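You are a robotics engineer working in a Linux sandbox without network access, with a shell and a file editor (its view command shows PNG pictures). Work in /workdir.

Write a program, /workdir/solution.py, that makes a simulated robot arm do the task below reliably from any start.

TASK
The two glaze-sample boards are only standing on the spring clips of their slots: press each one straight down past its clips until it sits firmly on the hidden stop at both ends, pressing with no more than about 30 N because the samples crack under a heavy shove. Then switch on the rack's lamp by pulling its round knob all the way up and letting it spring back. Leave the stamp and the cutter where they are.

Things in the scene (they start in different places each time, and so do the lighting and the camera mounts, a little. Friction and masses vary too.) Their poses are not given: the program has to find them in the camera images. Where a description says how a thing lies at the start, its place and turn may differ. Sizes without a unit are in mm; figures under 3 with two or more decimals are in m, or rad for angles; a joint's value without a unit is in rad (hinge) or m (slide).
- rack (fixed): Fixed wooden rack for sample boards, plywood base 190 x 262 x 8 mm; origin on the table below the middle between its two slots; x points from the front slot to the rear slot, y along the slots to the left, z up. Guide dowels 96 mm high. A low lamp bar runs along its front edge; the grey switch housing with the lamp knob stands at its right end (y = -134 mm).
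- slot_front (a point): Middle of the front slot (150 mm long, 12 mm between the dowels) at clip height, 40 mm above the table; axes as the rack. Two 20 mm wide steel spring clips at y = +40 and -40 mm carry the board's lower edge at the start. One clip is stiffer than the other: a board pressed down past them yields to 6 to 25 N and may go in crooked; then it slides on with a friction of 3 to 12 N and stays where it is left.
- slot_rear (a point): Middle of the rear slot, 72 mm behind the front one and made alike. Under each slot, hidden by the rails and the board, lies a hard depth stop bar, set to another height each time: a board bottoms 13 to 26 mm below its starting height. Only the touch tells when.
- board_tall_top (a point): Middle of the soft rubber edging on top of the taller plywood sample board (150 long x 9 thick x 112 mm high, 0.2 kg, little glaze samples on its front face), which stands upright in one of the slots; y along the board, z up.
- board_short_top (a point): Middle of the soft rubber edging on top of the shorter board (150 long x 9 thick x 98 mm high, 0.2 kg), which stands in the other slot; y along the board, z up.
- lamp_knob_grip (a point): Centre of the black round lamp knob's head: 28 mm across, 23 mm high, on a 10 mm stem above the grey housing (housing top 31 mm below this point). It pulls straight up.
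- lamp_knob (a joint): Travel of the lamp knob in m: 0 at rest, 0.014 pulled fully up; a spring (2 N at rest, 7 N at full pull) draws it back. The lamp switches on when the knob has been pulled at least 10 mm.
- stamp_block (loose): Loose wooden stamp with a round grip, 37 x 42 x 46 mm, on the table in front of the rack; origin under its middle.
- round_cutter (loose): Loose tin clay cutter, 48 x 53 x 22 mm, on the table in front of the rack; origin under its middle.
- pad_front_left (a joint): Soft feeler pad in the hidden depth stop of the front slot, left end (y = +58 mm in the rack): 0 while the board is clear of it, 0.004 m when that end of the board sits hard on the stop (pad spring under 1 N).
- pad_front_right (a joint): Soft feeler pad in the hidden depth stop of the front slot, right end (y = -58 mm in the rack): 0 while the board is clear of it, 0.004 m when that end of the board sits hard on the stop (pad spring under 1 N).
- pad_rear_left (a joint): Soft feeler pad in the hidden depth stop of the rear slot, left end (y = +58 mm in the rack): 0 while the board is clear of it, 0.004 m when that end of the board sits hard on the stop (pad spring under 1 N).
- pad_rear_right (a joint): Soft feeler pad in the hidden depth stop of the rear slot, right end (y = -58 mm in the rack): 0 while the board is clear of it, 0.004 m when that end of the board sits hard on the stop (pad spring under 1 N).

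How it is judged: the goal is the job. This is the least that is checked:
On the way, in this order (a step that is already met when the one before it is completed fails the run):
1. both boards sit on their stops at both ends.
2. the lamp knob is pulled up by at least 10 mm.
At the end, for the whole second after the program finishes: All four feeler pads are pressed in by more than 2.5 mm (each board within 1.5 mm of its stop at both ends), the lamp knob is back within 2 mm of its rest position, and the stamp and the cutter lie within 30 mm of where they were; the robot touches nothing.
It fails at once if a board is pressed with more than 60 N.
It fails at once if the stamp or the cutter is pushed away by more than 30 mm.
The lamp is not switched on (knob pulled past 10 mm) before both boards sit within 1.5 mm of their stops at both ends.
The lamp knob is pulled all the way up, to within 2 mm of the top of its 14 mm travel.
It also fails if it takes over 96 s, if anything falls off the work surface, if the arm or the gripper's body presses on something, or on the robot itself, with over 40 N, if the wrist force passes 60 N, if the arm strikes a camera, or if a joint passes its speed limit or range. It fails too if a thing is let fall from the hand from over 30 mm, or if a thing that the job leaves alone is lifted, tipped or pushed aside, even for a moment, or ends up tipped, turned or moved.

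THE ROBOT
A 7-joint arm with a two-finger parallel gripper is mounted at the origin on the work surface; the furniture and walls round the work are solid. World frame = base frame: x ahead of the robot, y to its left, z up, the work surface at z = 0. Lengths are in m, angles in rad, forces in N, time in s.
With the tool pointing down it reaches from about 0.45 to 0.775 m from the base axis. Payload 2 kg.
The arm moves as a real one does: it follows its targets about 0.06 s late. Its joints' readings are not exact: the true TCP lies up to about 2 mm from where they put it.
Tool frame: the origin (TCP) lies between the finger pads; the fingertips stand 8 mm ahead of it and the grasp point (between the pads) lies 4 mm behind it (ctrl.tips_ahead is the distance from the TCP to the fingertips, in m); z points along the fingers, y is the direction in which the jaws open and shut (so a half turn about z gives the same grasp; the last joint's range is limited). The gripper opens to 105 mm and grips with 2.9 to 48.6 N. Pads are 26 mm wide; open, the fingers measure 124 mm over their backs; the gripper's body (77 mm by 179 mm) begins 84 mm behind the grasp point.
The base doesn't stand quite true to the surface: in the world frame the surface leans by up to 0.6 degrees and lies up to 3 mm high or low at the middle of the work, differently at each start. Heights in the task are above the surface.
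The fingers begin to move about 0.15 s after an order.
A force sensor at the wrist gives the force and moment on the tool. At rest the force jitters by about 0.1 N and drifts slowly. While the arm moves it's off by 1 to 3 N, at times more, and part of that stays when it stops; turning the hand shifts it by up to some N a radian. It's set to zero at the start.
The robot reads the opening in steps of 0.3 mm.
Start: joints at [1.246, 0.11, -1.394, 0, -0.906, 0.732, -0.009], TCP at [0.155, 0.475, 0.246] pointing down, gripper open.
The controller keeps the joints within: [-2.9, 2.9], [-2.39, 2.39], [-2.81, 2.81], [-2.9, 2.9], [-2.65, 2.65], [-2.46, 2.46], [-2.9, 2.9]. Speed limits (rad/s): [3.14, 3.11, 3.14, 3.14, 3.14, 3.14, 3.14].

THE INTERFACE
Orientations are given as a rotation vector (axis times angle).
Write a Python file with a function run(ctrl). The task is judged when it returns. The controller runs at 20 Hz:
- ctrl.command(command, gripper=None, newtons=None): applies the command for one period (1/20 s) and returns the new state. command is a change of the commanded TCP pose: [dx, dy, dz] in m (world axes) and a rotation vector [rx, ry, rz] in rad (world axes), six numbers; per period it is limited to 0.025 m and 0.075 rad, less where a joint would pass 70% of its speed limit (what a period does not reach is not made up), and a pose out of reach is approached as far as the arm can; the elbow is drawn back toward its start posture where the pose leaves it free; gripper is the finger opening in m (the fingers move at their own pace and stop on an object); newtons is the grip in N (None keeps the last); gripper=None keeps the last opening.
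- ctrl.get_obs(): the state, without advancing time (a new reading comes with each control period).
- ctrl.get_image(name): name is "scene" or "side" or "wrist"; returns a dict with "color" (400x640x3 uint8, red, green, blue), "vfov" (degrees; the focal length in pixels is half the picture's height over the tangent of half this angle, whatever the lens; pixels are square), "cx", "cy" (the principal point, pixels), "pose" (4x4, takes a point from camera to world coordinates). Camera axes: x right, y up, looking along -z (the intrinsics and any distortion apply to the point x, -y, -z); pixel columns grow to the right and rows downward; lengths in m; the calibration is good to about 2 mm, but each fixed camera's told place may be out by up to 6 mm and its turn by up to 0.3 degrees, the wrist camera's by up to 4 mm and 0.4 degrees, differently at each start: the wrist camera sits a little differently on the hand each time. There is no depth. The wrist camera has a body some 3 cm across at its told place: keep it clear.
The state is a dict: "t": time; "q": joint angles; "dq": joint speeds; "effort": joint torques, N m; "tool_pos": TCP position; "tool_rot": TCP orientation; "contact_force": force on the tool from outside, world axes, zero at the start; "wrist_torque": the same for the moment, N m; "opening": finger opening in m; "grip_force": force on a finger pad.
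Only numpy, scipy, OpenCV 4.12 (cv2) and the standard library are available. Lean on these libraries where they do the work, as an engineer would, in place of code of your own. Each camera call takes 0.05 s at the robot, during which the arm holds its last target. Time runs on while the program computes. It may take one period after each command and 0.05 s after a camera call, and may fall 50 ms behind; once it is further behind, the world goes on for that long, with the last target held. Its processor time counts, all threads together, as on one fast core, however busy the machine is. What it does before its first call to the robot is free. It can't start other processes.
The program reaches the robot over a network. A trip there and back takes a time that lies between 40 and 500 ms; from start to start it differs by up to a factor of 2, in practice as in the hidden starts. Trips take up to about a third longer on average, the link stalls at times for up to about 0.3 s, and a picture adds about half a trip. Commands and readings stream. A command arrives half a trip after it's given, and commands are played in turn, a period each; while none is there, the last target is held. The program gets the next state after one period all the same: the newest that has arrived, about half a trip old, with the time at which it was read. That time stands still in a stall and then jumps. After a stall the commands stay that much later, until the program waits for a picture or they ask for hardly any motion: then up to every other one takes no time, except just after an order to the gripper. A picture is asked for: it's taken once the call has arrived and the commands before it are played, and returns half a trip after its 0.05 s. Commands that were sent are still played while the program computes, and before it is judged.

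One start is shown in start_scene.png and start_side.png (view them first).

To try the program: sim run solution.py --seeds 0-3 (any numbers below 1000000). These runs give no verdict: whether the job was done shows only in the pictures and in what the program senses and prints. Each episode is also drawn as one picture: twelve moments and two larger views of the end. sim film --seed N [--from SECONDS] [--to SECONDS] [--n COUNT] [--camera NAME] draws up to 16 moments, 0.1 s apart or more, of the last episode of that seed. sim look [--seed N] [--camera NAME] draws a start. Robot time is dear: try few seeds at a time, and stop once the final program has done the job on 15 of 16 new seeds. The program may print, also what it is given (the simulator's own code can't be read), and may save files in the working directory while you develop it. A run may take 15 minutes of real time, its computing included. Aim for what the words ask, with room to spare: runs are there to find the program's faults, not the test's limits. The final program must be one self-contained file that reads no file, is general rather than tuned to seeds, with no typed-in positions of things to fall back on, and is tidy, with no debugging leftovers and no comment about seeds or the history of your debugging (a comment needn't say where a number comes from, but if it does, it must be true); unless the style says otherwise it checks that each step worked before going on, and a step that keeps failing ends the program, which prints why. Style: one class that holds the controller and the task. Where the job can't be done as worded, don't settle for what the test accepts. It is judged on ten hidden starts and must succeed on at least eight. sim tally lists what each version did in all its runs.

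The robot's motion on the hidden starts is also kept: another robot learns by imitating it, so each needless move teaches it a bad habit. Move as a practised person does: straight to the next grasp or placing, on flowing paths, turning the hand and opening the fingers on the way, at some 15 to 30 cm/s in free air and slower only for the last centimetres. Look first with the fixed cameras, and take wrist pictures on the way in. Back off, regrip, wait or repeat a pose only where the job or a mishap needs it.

View /workdir/start_scene.png

View /workdir/start_side.png

```bash
cd /workdir; ls -la; sim --help; sim run --help; sim look --help; sim film --help; nproc; python3 -c "import numpy, scipy, cv2; print(numpy.__version__, scipy.__version__, cv2.__version__)"
```

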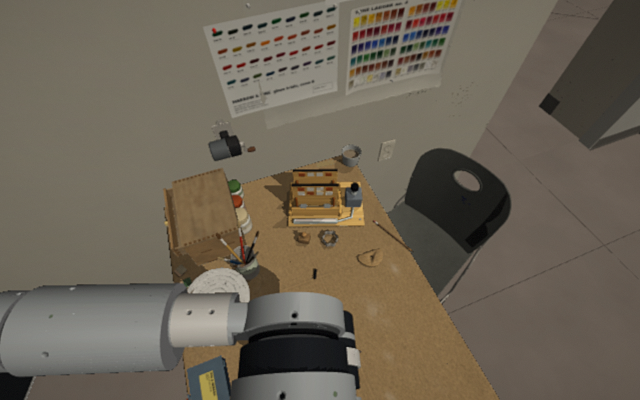

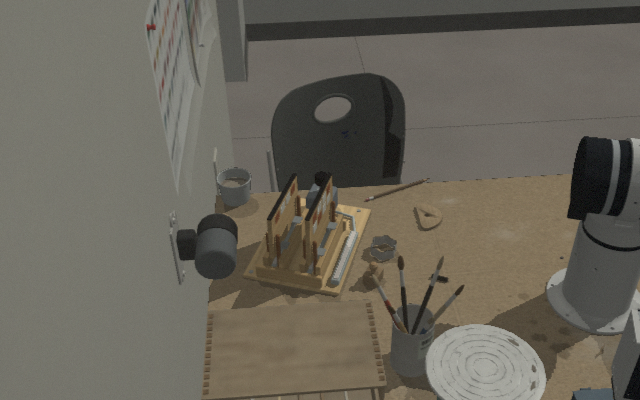

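```text
total 696
drwxr-xr-x  3 agent agent   4096 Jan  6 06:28 .
drwxr-xr-x 23 root  root    4096 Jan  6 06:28 ..
drwxr-xr-x  2 agent agent   4096 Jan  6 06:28 pics
-rw-r--r--  1 agent agent 321347 Jan  1  1970 start_scene.png
-rw-r--r--  1 agent agent 373184 Jan  1  1970 start_side.png
usage: sim [-h] {run,look,film,tally} ...

positional arguments:
  {run,look,film,tally}

options:
  -h, --help            show this help message and exit
usage: sim run [-h] [--seeds SEEDS] [--film] program

positional arguments:
  program

options:
  -h, --help     show this help message and exit
  --seeds SEEDS
  --film
usage: sim look [-h] [--seed SEED] [--camera CAMERA]

options:
  -h, --help       show this help message and exit
  --seed SEED
  --camera CAMERA
usage: sim film [-h] [--seed SEED] [--from START] [--to STOP] [--n N]
                [--camera CAMERA]

options:
  -h, --help       show this help message and exit
  --seed SEED
  --from START
  --to STOP
  --n N
  --camera CAMERA
4
2.3.5 1.16.1 4.12.0
```

```bash
cd /workdir; mkdir -p dev; cat > dev/probe0.py <<'E'
import numpy as np, pickle, time, os
def run(ctrl):
    o=ctrl.get_obs(); print(o); print([a for a in dir(ctrl) if not a.startswith('_')], ctrl.tips_ahead)
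    d={'obs':o}
    for n in ('scene','side','wrist'):
        im=ctrl.get_image(n); d[n]=im
        print(n,{k:v for k,v in im.items() if k!='color'}, ctrl.get_obs()['t'])
    pickle.dump(d,open('/workdir/dev/p0_%d.pkl'%(time.time()*1000),'wb'))
E
sim run dev/probe0.py --seeds 0-3; ls dev pics
```

```text
seed 0: ran (1.68 s)
  peaks (forces smoothed over 0.04 s; joint_speed as a share of its limit): {'wrist_N': 0.02, 'joint_speed': 0.0}
  printed:
    {'t': 0.0, 'q': array([ 1.24609709e+00,  1.10662824e-01, -1.39455143e+00,  7.72763635e-05,
           -9.06099502e-01,  7.31688395e-01, -8.89195962e-03]), 'dq': array([-1.10736729e-03, -5.15426537e-04, -5.59534840e-04, -4.40168189e-05,
            6.07016942e-04,  1.81754016e-03, -3.22154854e-05]), 'effort': array([-7.40935511e-02, -2.11668350e+01,  1.76136043e+01, -5.45966435e-01,
            1.44125453e+00,  8.27527489e-03,  4.36397943e-02]), 'tool_pos': array([0.1551658 , 0.47504096, 0.24587481]), 'tool_rot': array([ 1.84379285e+00, -2.54215193e+00,  1.18478318e-03]), 'contact_force': array([0., 0., 0.]), 'wrist_torque': array([-0.00244904, -0.00158413, -0.00368374]), 'grip_force': 0.0, 'opening': 0.105179}
    ['MotionError', 'command', 'get_image', 'get_obs', 'tips_ahead'] 0.008
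    scene {'vfov': 64.79831191866796, 'cx': 318.11361262436145, 'cy': 199.83970751956454, 'pose': array([[-0.42164548,  0.74287625, -0.51995189, -0.07001672],
           [-0.90647443, -0.35973912,  0.22111508,  0.03213244],
           [-0.0227859 ,  0.56455527,  0.82508069,  0.93089588],
           [ 0.        ,  0.        ,  0.        ,  1.        ]])} 0.1
    side {'vfov': 32.08750162095213, 'cx': 329.2607214623398, 'cy': 202.64030323615555, 'pose': array([[-0.9977437 , -0.04774061,  0.04720526,  0.52004714],
           [ 0.06648251, -0.60454619,  0.79379089,  0.86945999],
           [-0.0093583 ,  0.79513819,  0.60635607,  0.92180783],
           [ 0.        ,  0.        ,  0.        ,  1.        ]])} 0.225
    wrist {'vfov': 51.00129781731251, 'cx': 321.91910846540964, 'cy': 201.49764941790698, 'pose': array([[ 9.50554326e-01,  2.98783211e-01,  8.47057653e-02,
             1.63232155e-01],
           [-3.10557558e-01,  9.15117729e-01,  2.57125543e-01,
             5.57025213e-01],
           [-6.90952091e-04, -2.70717813e-01,  9.62658500e-01,
             4.16110512e-01],
           [ 0.00000000e+00,  0.00000000e+00,  0.00000000e+00,
             1.00000000e+00]])} 0.35
seed 1: ran (1.82 s)
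  peaks (forces smoothed over 0.04 s; joint_speed as a share of its limit): {'wrist_N': 0.02, 'joint_speed': 0.0}
  printed:
    {'t': 0.0, 'q': array([ 1.24610678e+00,  1.10654265e-01, -1.39455645e+00,  7.48344659e-05,
           -9.06102288e-01,  7.31705584e-01, -8.90203648e-03]), 'dq': array([-1.00971141e-03, -7.66293813e-05,  1.42298651e-03,  5.60343267e-04,
           -9.11495272e-05,  5.68407301e-04,  2.86525602e-04]), 'effort': array([-2.20579666e-01, -3.02288830e+01,  2.05725390e+01, -5.10056695e-01,
            1.51307575e+00,  8.58821892e-03,  4.30056789e-02]), 'tool_pos': array([0.1551595 , 0.47503429, 0.24587659]), 'tool_rot': array([ 1.84381072e+00, -2.54212416e+00,  1.20286493e-03]), 'contact_force': array([0., 0., 0.]), 'wrist_torque': array([ 0.00363515, -0.00831707,  0.00246069]), 'grip_force': 0.0, 'opening': 0.105179}
    ['MotionError', 'command', 'get_image', 'get_obs', 'tips_ahead'] 0.008
    scene {'vfov': 64.79831191866796, 'cx': 318.11361262436145, 'cy': 199.83970751956454, 'pose': array([[-0.3703594 ,  0.76226698, -0.53083233, -0.04629178],
           [-0.92888786, -0.30461636,  0.21065663,  0.05620531],
           [-0.00112362,  0.57110237,  0.82087808,  0.93367088],
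           [ 0.        ,  0.        ,  0.        ,  1.        ]])} 0.1333
    side {'vfov': 32.08750162095213, 'cx': 329.2607214623398, 'cy': 202.64030323615555, 'pose': array([[-0.99663181, -0.04863917,  0.06602481,  0.54522395],
           [ 0.08198354, -0.60994803,  0.78818913,  0.8800796 ],
           [ 0.00193483,  0.7909473 ,  0.61188122,  0.93520823],
           [ 0.        ,  0.        ,  0.        ,  1.        ]])} 0.3083
    wrist {'vfov': 51.00129781731251, 'cx': 321.91910846540964, 'cy': 201.49764941790698, 'pose': array([[ 9.50556048e-01,  2.98778004e-01,  8.47048077e-02,
             1.63230100e-01],
           [-3.10552280e-01,  9.15121398e-01,  2.57118860e-01,
             5.57022260e-01],
           [-6.93722273e-04, -2.70711159e-01,  9.62660370e-01,
             4.16117910e-01],
           [ 0.00000000e+00,  0.00000000e+00,  0.00000000e+00,
             1.00000000e+00]])} 0.4833
seed 2: ran (1.8 s)
  peaks (forces smoothed over 0.04 s; joint_speed as a share of its limit): {'wrist_N': 0.02, 'joint_speed': 0.0}
  printed:
    {'t': 0.0, 'q': array([ 1.24610710e+00,  1.10665159e-01, -1.39455328e+00,  7.59869002e-05,
           -9.06102976e-01,  7.31704794e-01, -8.89860692e-03]), 'dq': array([ 7.30049111e-04,  3.98934888e-04,  8.20646484e-04, -9.34375756e-04,
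            6.58459807e-06, -2.44112579e-04,  2.00734370e-04]), 'effort': array([-3.73962947e-02, -3.06975391e+01,  2.04772912e+01, -5.41500807e-01,
            1.44747834e+00,  1.51379764e-02, -7.60402609e-03]), 'tool_pos': array([0.15515919, 0.47503535, 0.24587254]), 'tool_rot': array([ 1.84380284e+00, -2.54212138e+00,  1.20833493e-03]), 'contact_force': array([0., 0., 0.]), 'wrist_torque': array([ 0.0009155 ,  0.00477623, -0.00260131]), 'grip_force': 0.0, 'opening': 0.105179}
    ['MotionError', 'command', 'get_image', 'get_obs', 'tips_ahead'] 0.008
    scene {'vfov': 64.79831191866796, 'cx': 318.11361262436145, 'cy': 199.83970751956454, 'pose': array([[-0.38472949,  0.75670298, -0.52856771, -0.07649039],
           [-0.9229916 , -0.32057003,  0.21288814,  0.03052007],
           [-0.00834988,  0.5697679 ,  0.82176324,  0.93544327],
           [ 0.        ,  0.        ,  0.        ,  1.        ]])} 0.2167
    side {'vfov': 32.08750162095213, 'cx': 329.2607214623398, 'cy': 202.64030323615555, 'pose': array([[-0.99707059, -0.06211742,  0.04462797,  0.54090475],
           [ 0.07359603, -0.62025586,  0.78093936,  0.86802699],
           [-0.02082918,  0.78193612,  0.62301048,  0.93838974],
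           [ 0.        ,  0.        ,  0.        ,  1.        ]])} 0.3417
    wrist {'vfov': 51.00129781731251, 'cx': 321.91910846540964, 'cy': 201.49764941790698, 'pose': array([[ 9.50553907e-01,  2.98785075e-01,  8.47038870e-02,
             1.63240142e-01],
           [-3.10558840e-01,  9.15118826e-01,  2.57120093e-01,
             5.57024368e-01],
           [-6.90475350e-04, -2.70712049e-01,  9.62660122e-01,
             4.16112855e-01],
           [ 0.00000000e+00,  0.00000000e+00,  0.00000000e+00,
             1.00000000e+00]])} 0.4667
seed 3: ran (1.71 s)
  peaks (forces smoothed over 0.04 s; joint_speed as a share of its limit): {'wrist_N': 0.02, 'joint_speed': 0.0}
  printed:
    {'t': 0.0, 'q': array([ 1.24609619e+00,  1.10667397e-01, -1.39455738e+00,  7.07320523e-05,
           -9.06091600e-01,  7.31698438e-01, -8.89701125e-03]), 'dq': array([-1.43067121e-05,  6.58127183e-04, -3.58002545e-04, -5.99678760e-04,
            5.08545460e-04, -5.46669490e-04, -1.72514996e-04]), 'effort': array([  0.19913185, -21.16173498,  20.49825541,  -0.55189086,
             1.45036451,   0.03830794,   0.0526975 ]), 'tool_pos': array([0.15516799, 0.47503771, 0.24587042]), 'tool_rot': array([ 1.84379373e+00, -2.54214320e+00,  1.20466789e-03]), 'contact_force': array([0., 0., 0.]), 'wrist_torque': array([-0.00241935, -0.00336334, -0.00514313]), 'grip_force': 0.0, 'opening': 0.105179}
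    ['MotionError', 'command', 'get_image', 'get_obs', 'tips_ahead'] 0.008
    scene {'vfov': 64.79831191866796, 'cx': 318.11361262436145, 'cy': 199.83970751956454, 'pose': array([[-0.34601795,  0.76877954, -0.5378193 , -0.0745812 ],
           [-0.9381847 , -0.27801197,  0.20620091,  0.04599173],
           [ 0.00900284,  0.57592305,  0.81745433,  0.93277672],
           [ 0.        ,  0.        ,  0.        ,  1.        ]])} 0.1
    side {'vfov': 32.08750162095213, 'cx': 329.2607214623398, 'cy': 202.64030323615555, 'pose': array([[-0.99943085, -0.01147572,  0.03172206,  0.51028443],
           [ 0.03195071, -0.62371031,  0.78100231,  0.86938378],
           [ 0.01082282,  0.78157134,  0.62372198,  0.92944652],
           [ 0.        ,  0.        ,  0.        ,  1.        ]])} 0.25
    wrist {'vfov': 51.00129781731251, 'cx': 321.91910846540964, 'cy': 201.49764941790698, 'pose': array([[ 9.50551901e-01,  2.98791923e-01,  8.47022459e-02,
             1.63239646e-01],
           [-3.10564991e-01,  9.15115638e-01,  2.57124007e-01,
             5.57023481e-01],
           [-6.85773041e-04, -2.70715266e-01,  9.62659220e-01,
             4.16111295e-01],
           [ 0.00000000e+00,  0.00000000e+00,  0.00000000e+00,
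             1.00000000e+00]])} 0.3833
4 run
dev:
p0_1799216927338.pkl
p0_1799216927375.pkl
p0_1799216927390.pkl
p0_1799216927434.pkl
probe0.py

pics:
```

```bash
cd /workdir; cat > dev/v0.py <<'E'
import pickle,glob,cv2,numpy as np
rows=[]
for f in sorted(glob.glob('dev/p0_*.pkl')):
    d=pickle.load(open(f,'rb'))
    a=cv2.resize(d['scene']['color'][130:280,250:410],None,fx=4,fy=4,interpolation=cv2.INTER_CUBIC)
    b=cv2.resize(d['side']['color'][130:330,200:440],None,fx=3,fy=3,interpolation=cv2.INTER_CUBIC)
    c=cv2.resize(d['wrist']['color'],(640,400)); c=np.vstack([c,np.zeros((200,640,3),np.uint8)])
    rows.append(np.hstack([a,b,c]))
cv2.imwrite('dev/a.png',np.vstack(rows[:2])[...,::-1])
cv2.imwrite('dev/b.png',np.vstack(rows[2:])[...,::-1])
E
python3 dev/v0.py; ls pics
```

View /workdir/dev/a.png

View /workdir/dev/b.png

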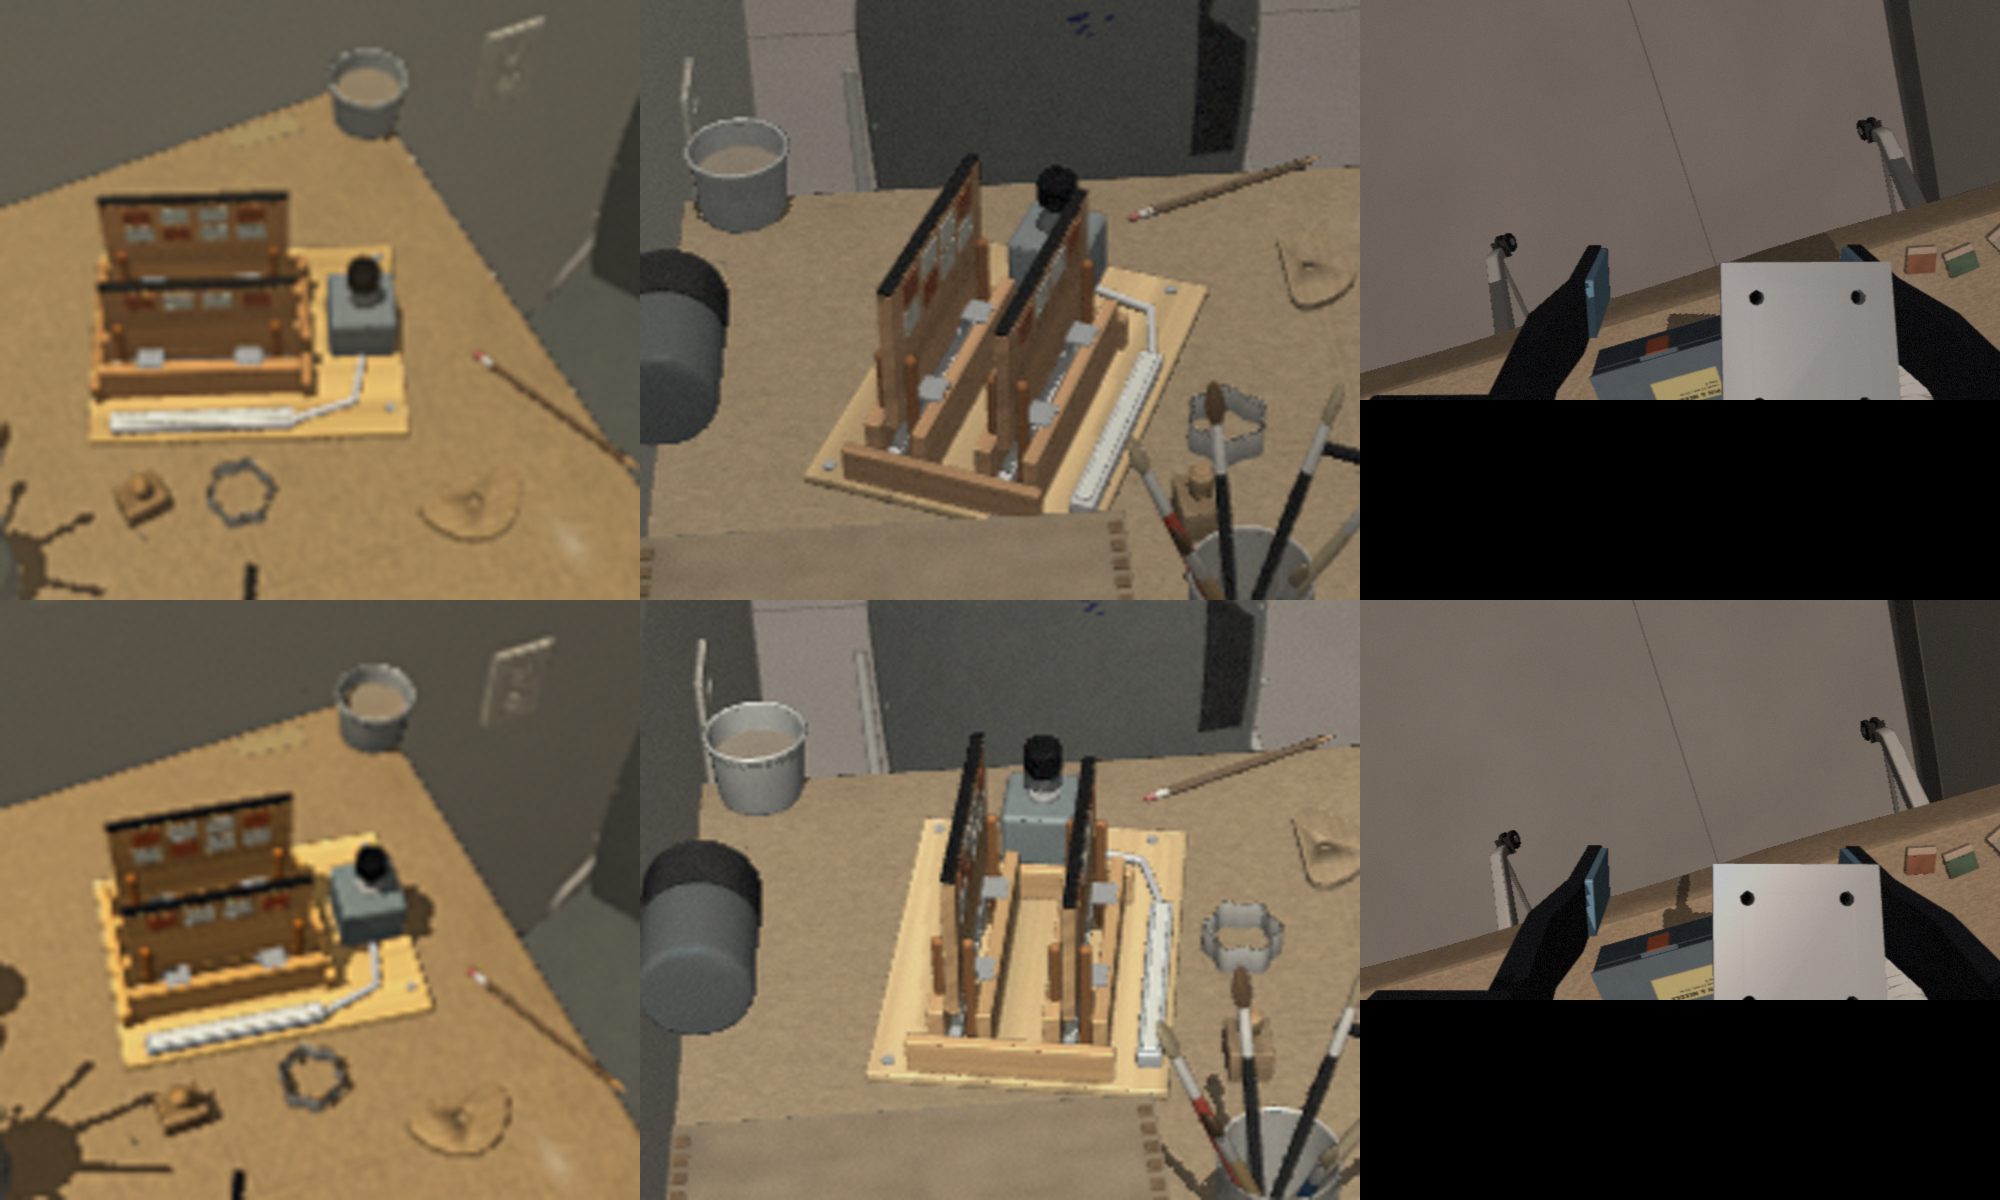

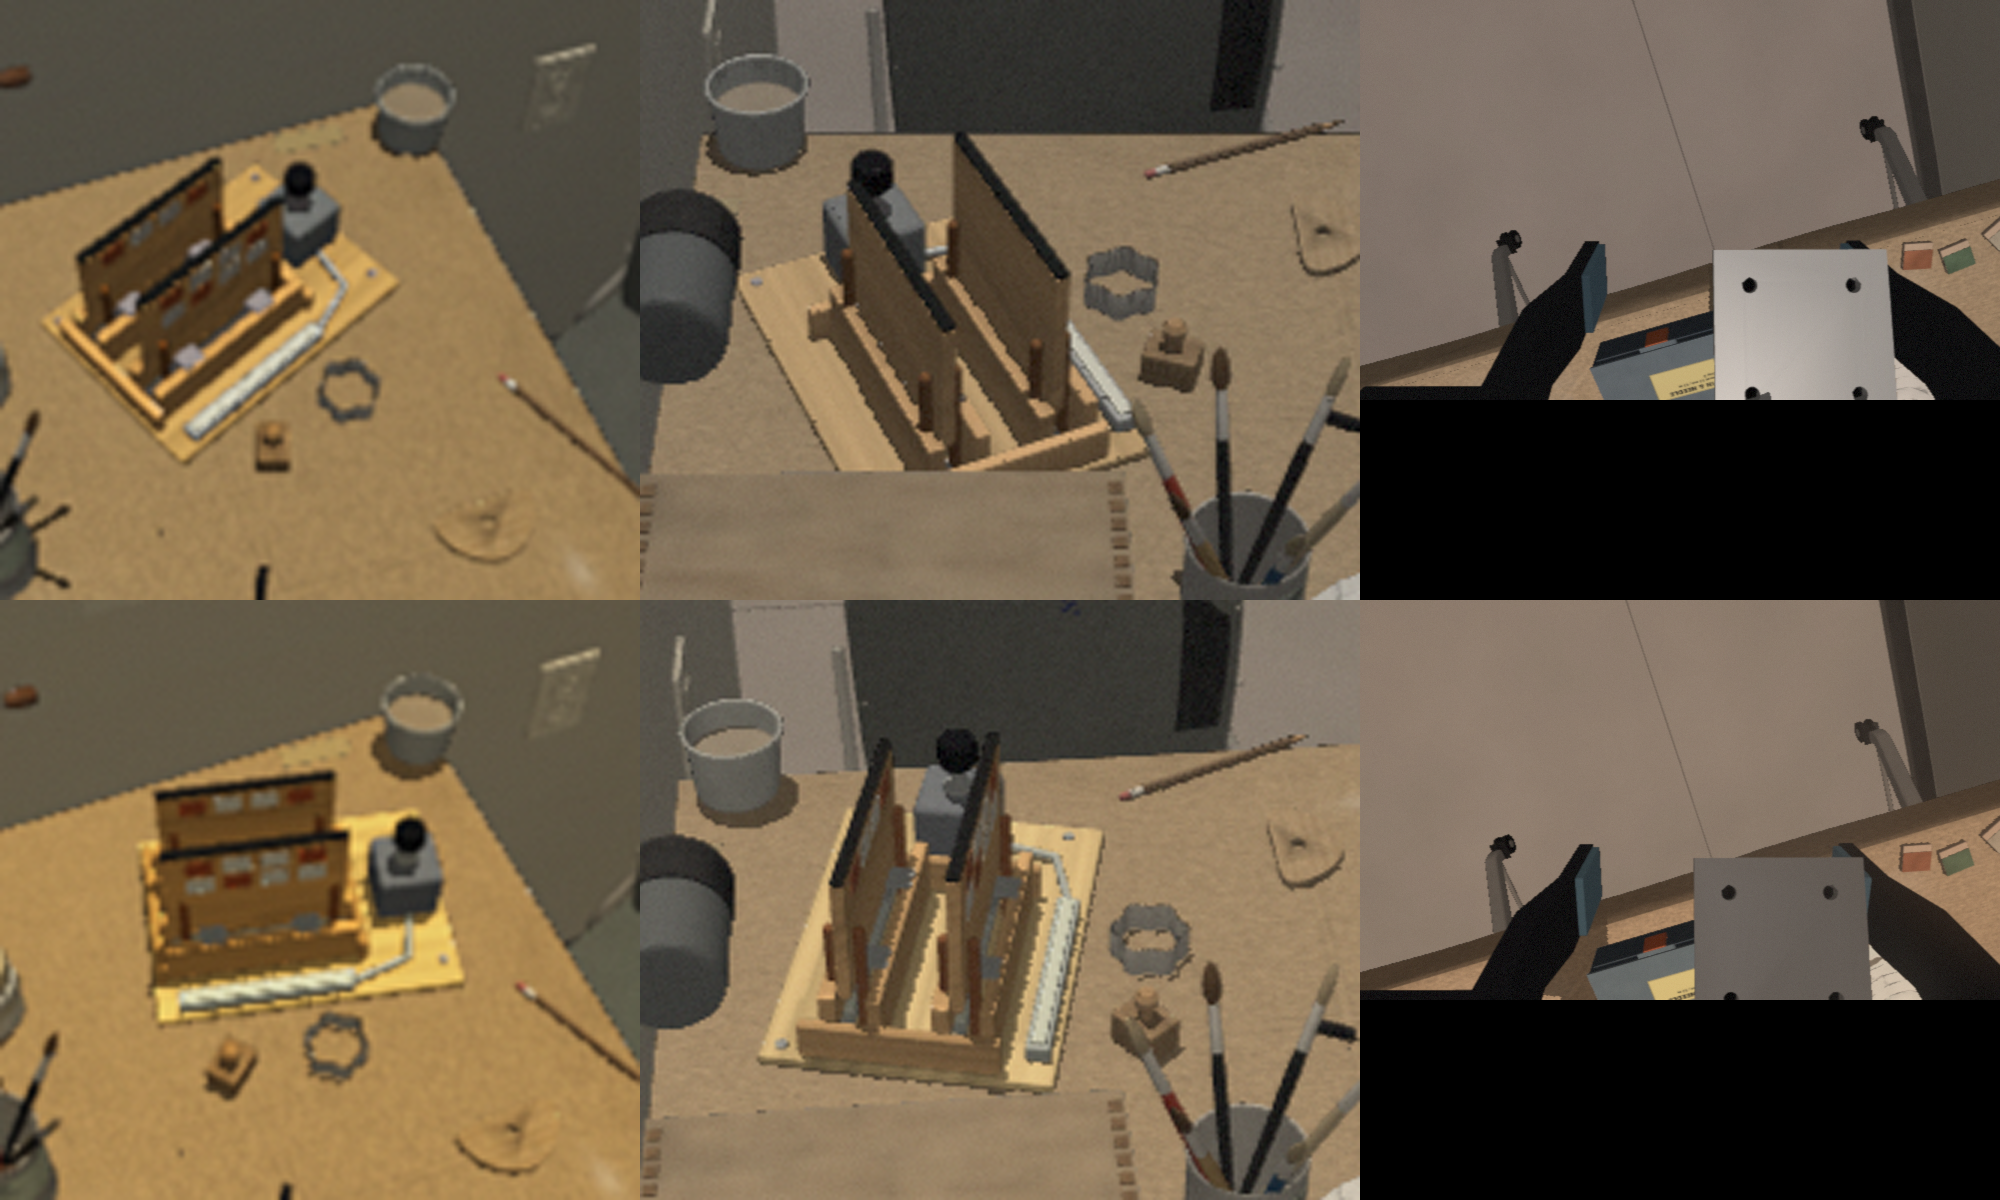

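```bash
cd /workdir; cat > dev/geo.py <<'E'
import pickle,glob,cv2,numpy as np
np.set_printoptions(precision=4,suppress=True)
def ray(im,u,v):
    f=200/np.tan(np.radians(im['vfov'])/2)
    d=im['pose'][:3,:3]@np.array([(u-im['cx'])/f,-(v-im['cy'])/f,-1]); return im['pose'][:3,3],d/np.linalg.norm(d)
def tri(rs):
    A=sum(np.eye(3)-np.outer(d,d) for o,d in rs); b=sum((np.eye(3)-np.outer(d,d))@o for o,d in rs)
    p=np.linalg.solve(A,b); return p,[round(np.linalg.norm(np.cross(p-o,d)),4) for o,d in rs]
def onz(im,u,v,z):
    o,d=ray(im,u,v); return o+d*(z-o[2])/d[2]
E
cat > dev/v1.py <<'E'
from geo import *
D=[pickle.load(open(f,'rb')) for f in sorted(glob.glob('dev/p0_*.pkl'))]
def T(i,a,b):
    y0=600*(i%2)
    d=D[i]
    return tri([ray(d['scene'],250+(a[0]+.5)/4-.5,130+(a[1]-y0+.5)/4-.5),ray(d['side'],200+(b[0]-640+.5)/3-.5,130+(b[1]-y0+.5)/3-.5)])
print('knob',T(0,(363,273),(1057,187)),T(1,(372,862),(1043,757)),T(2,(299,180),(872,172)),T(3,(410,833),(957,750)))
print('rear',T(0,(98,202),(884,290)),T(0,(289,195),(974,158)))
print('front',T(0,(99,287),(1003,331)),T(0,(297,281),(1081,193)))
print('rear',T(2,(78,258),(948,326)),T(2,(220,161),(853,185)))
print('front',T(2,(140,300),(1064,274)),T(2,(285,197),(960,135)))
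print('cup',T(0,(368,75),(737,147)))
for i,d in enumerate(D):
    print(d['scene']['pose'][:3,3])
cv2.imwrite('dev/a.png',np.vstack([cv2.resize(D[0][k]['color'],None,fx=2.5,fy=2.5,interpolation=cv2.INTER_CUBIC) for k in('scene','side')])[...,::-1])
E
PYTHONPATH=dev python3 dev/v1.py
```

View /workdir/dev/a.png

```text
Traceback (most recent call last):
  File "/workdir/dev/v1.py", line 1, in <module>
    from geo import *
  File "/workdir/dev/geo.py", line 1, in <module>
    import pickle,glob,cv2,numpy as np
ModuleNotFoundError: No module named 'cv2'
```

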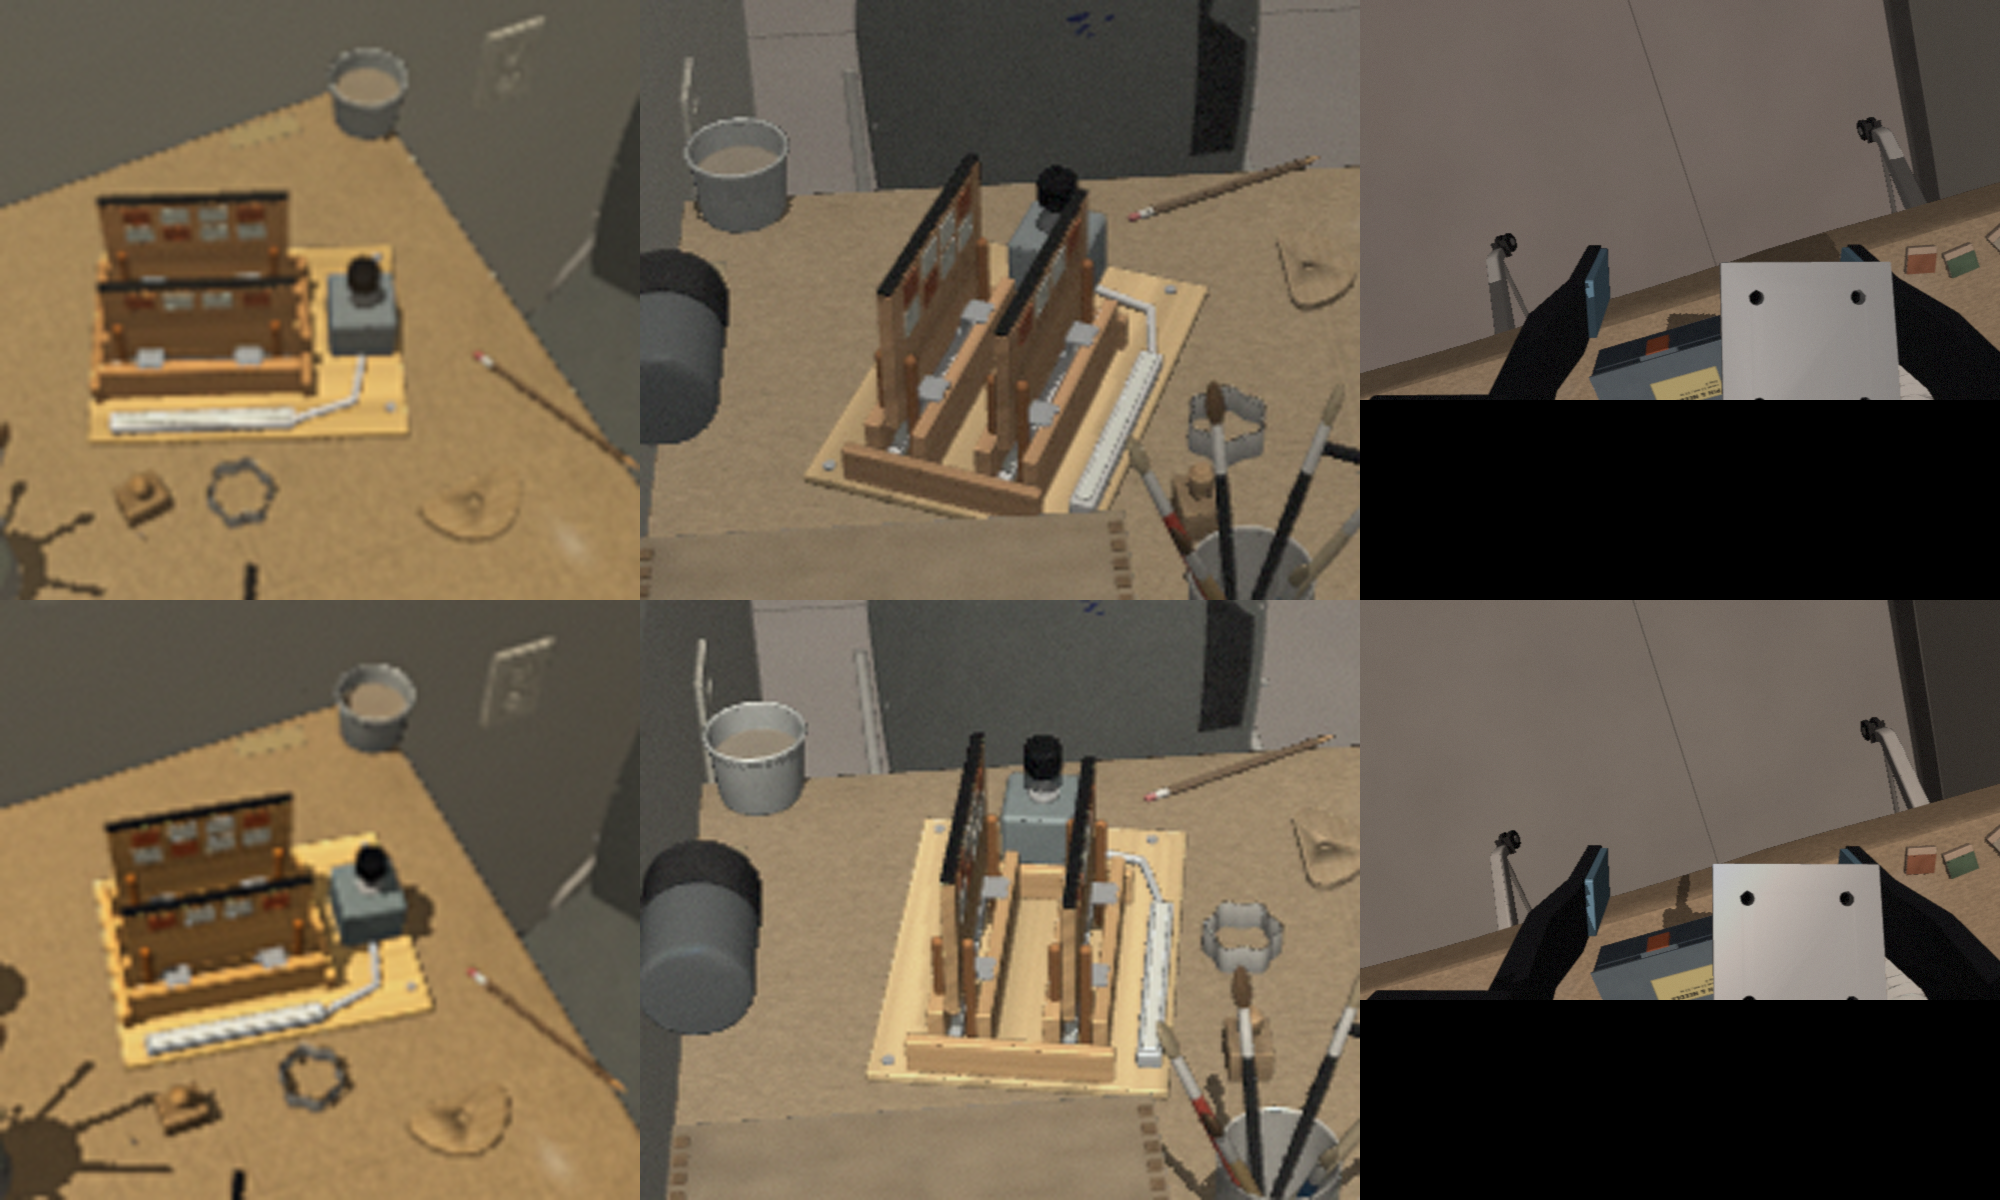

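```bash
cd /workdir; python3 dev/v1.py
```

View /workdir/dev/a.png

```text
knob (array([ 0.4352, -0.2611,  0.0864]), [np.float64(0.0024), np.float64(0.0024)]) (array([ 0.4632, -0.2761,  0.0773]), [np.float64(0.002), np.float64(0.002)]) (array([ 0.5686, -0.2225,  0.0973]), [np.float64(0.0012), np.float64(0.0012)]) (array([ 0.4977, -0.2812,  0.0968]), [np.float64(0.0003), np.float64(0.0003)])
rear (array([ 0.5501, -0.0834,  0.1483]), [np.float64(0.0017), np.float64(0.0017)]) (array([ 0.4924, -0.2223,  0.1427]), [np.float64(0.0037), np.float64(0.0037)])
front (array([ 0.4823, -0.0569,  0.1351]), [np.float64(0.0022), np.float64(0.0022)]) (array([ 0.425 , -0.1971,  0.1284]), [np.float64(0.0028), np.float64(0.0028)])
rear (array([ 0.5186, -0.0185,  0.1424]), [np.float64(0.001), np.float64(0.001)]) (array([ 0.5772, -0.1547,  0.1391]), [np.float64(0.0009), np.float64(0.0009)])
front (array([ 0.453 , -0.0495,  0.1558]), [np.float64(0.0011), np.float64(0.0011)]) (array([ 0.5113, -0.1869,  0.1539]), [np.float64(0.0), np.float64(0.0)])
cup (array([ 0.6598, -0.3835,  0.0468]), [np.float64(0.0035), np.float64(0.0035)])
[-0.07    0.0321  0.9309]
[-0.0765  0.0305  0.9354]
[-0.0746  0.046   0.9328]
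[-0.0463  0.0562  0.9337]
```

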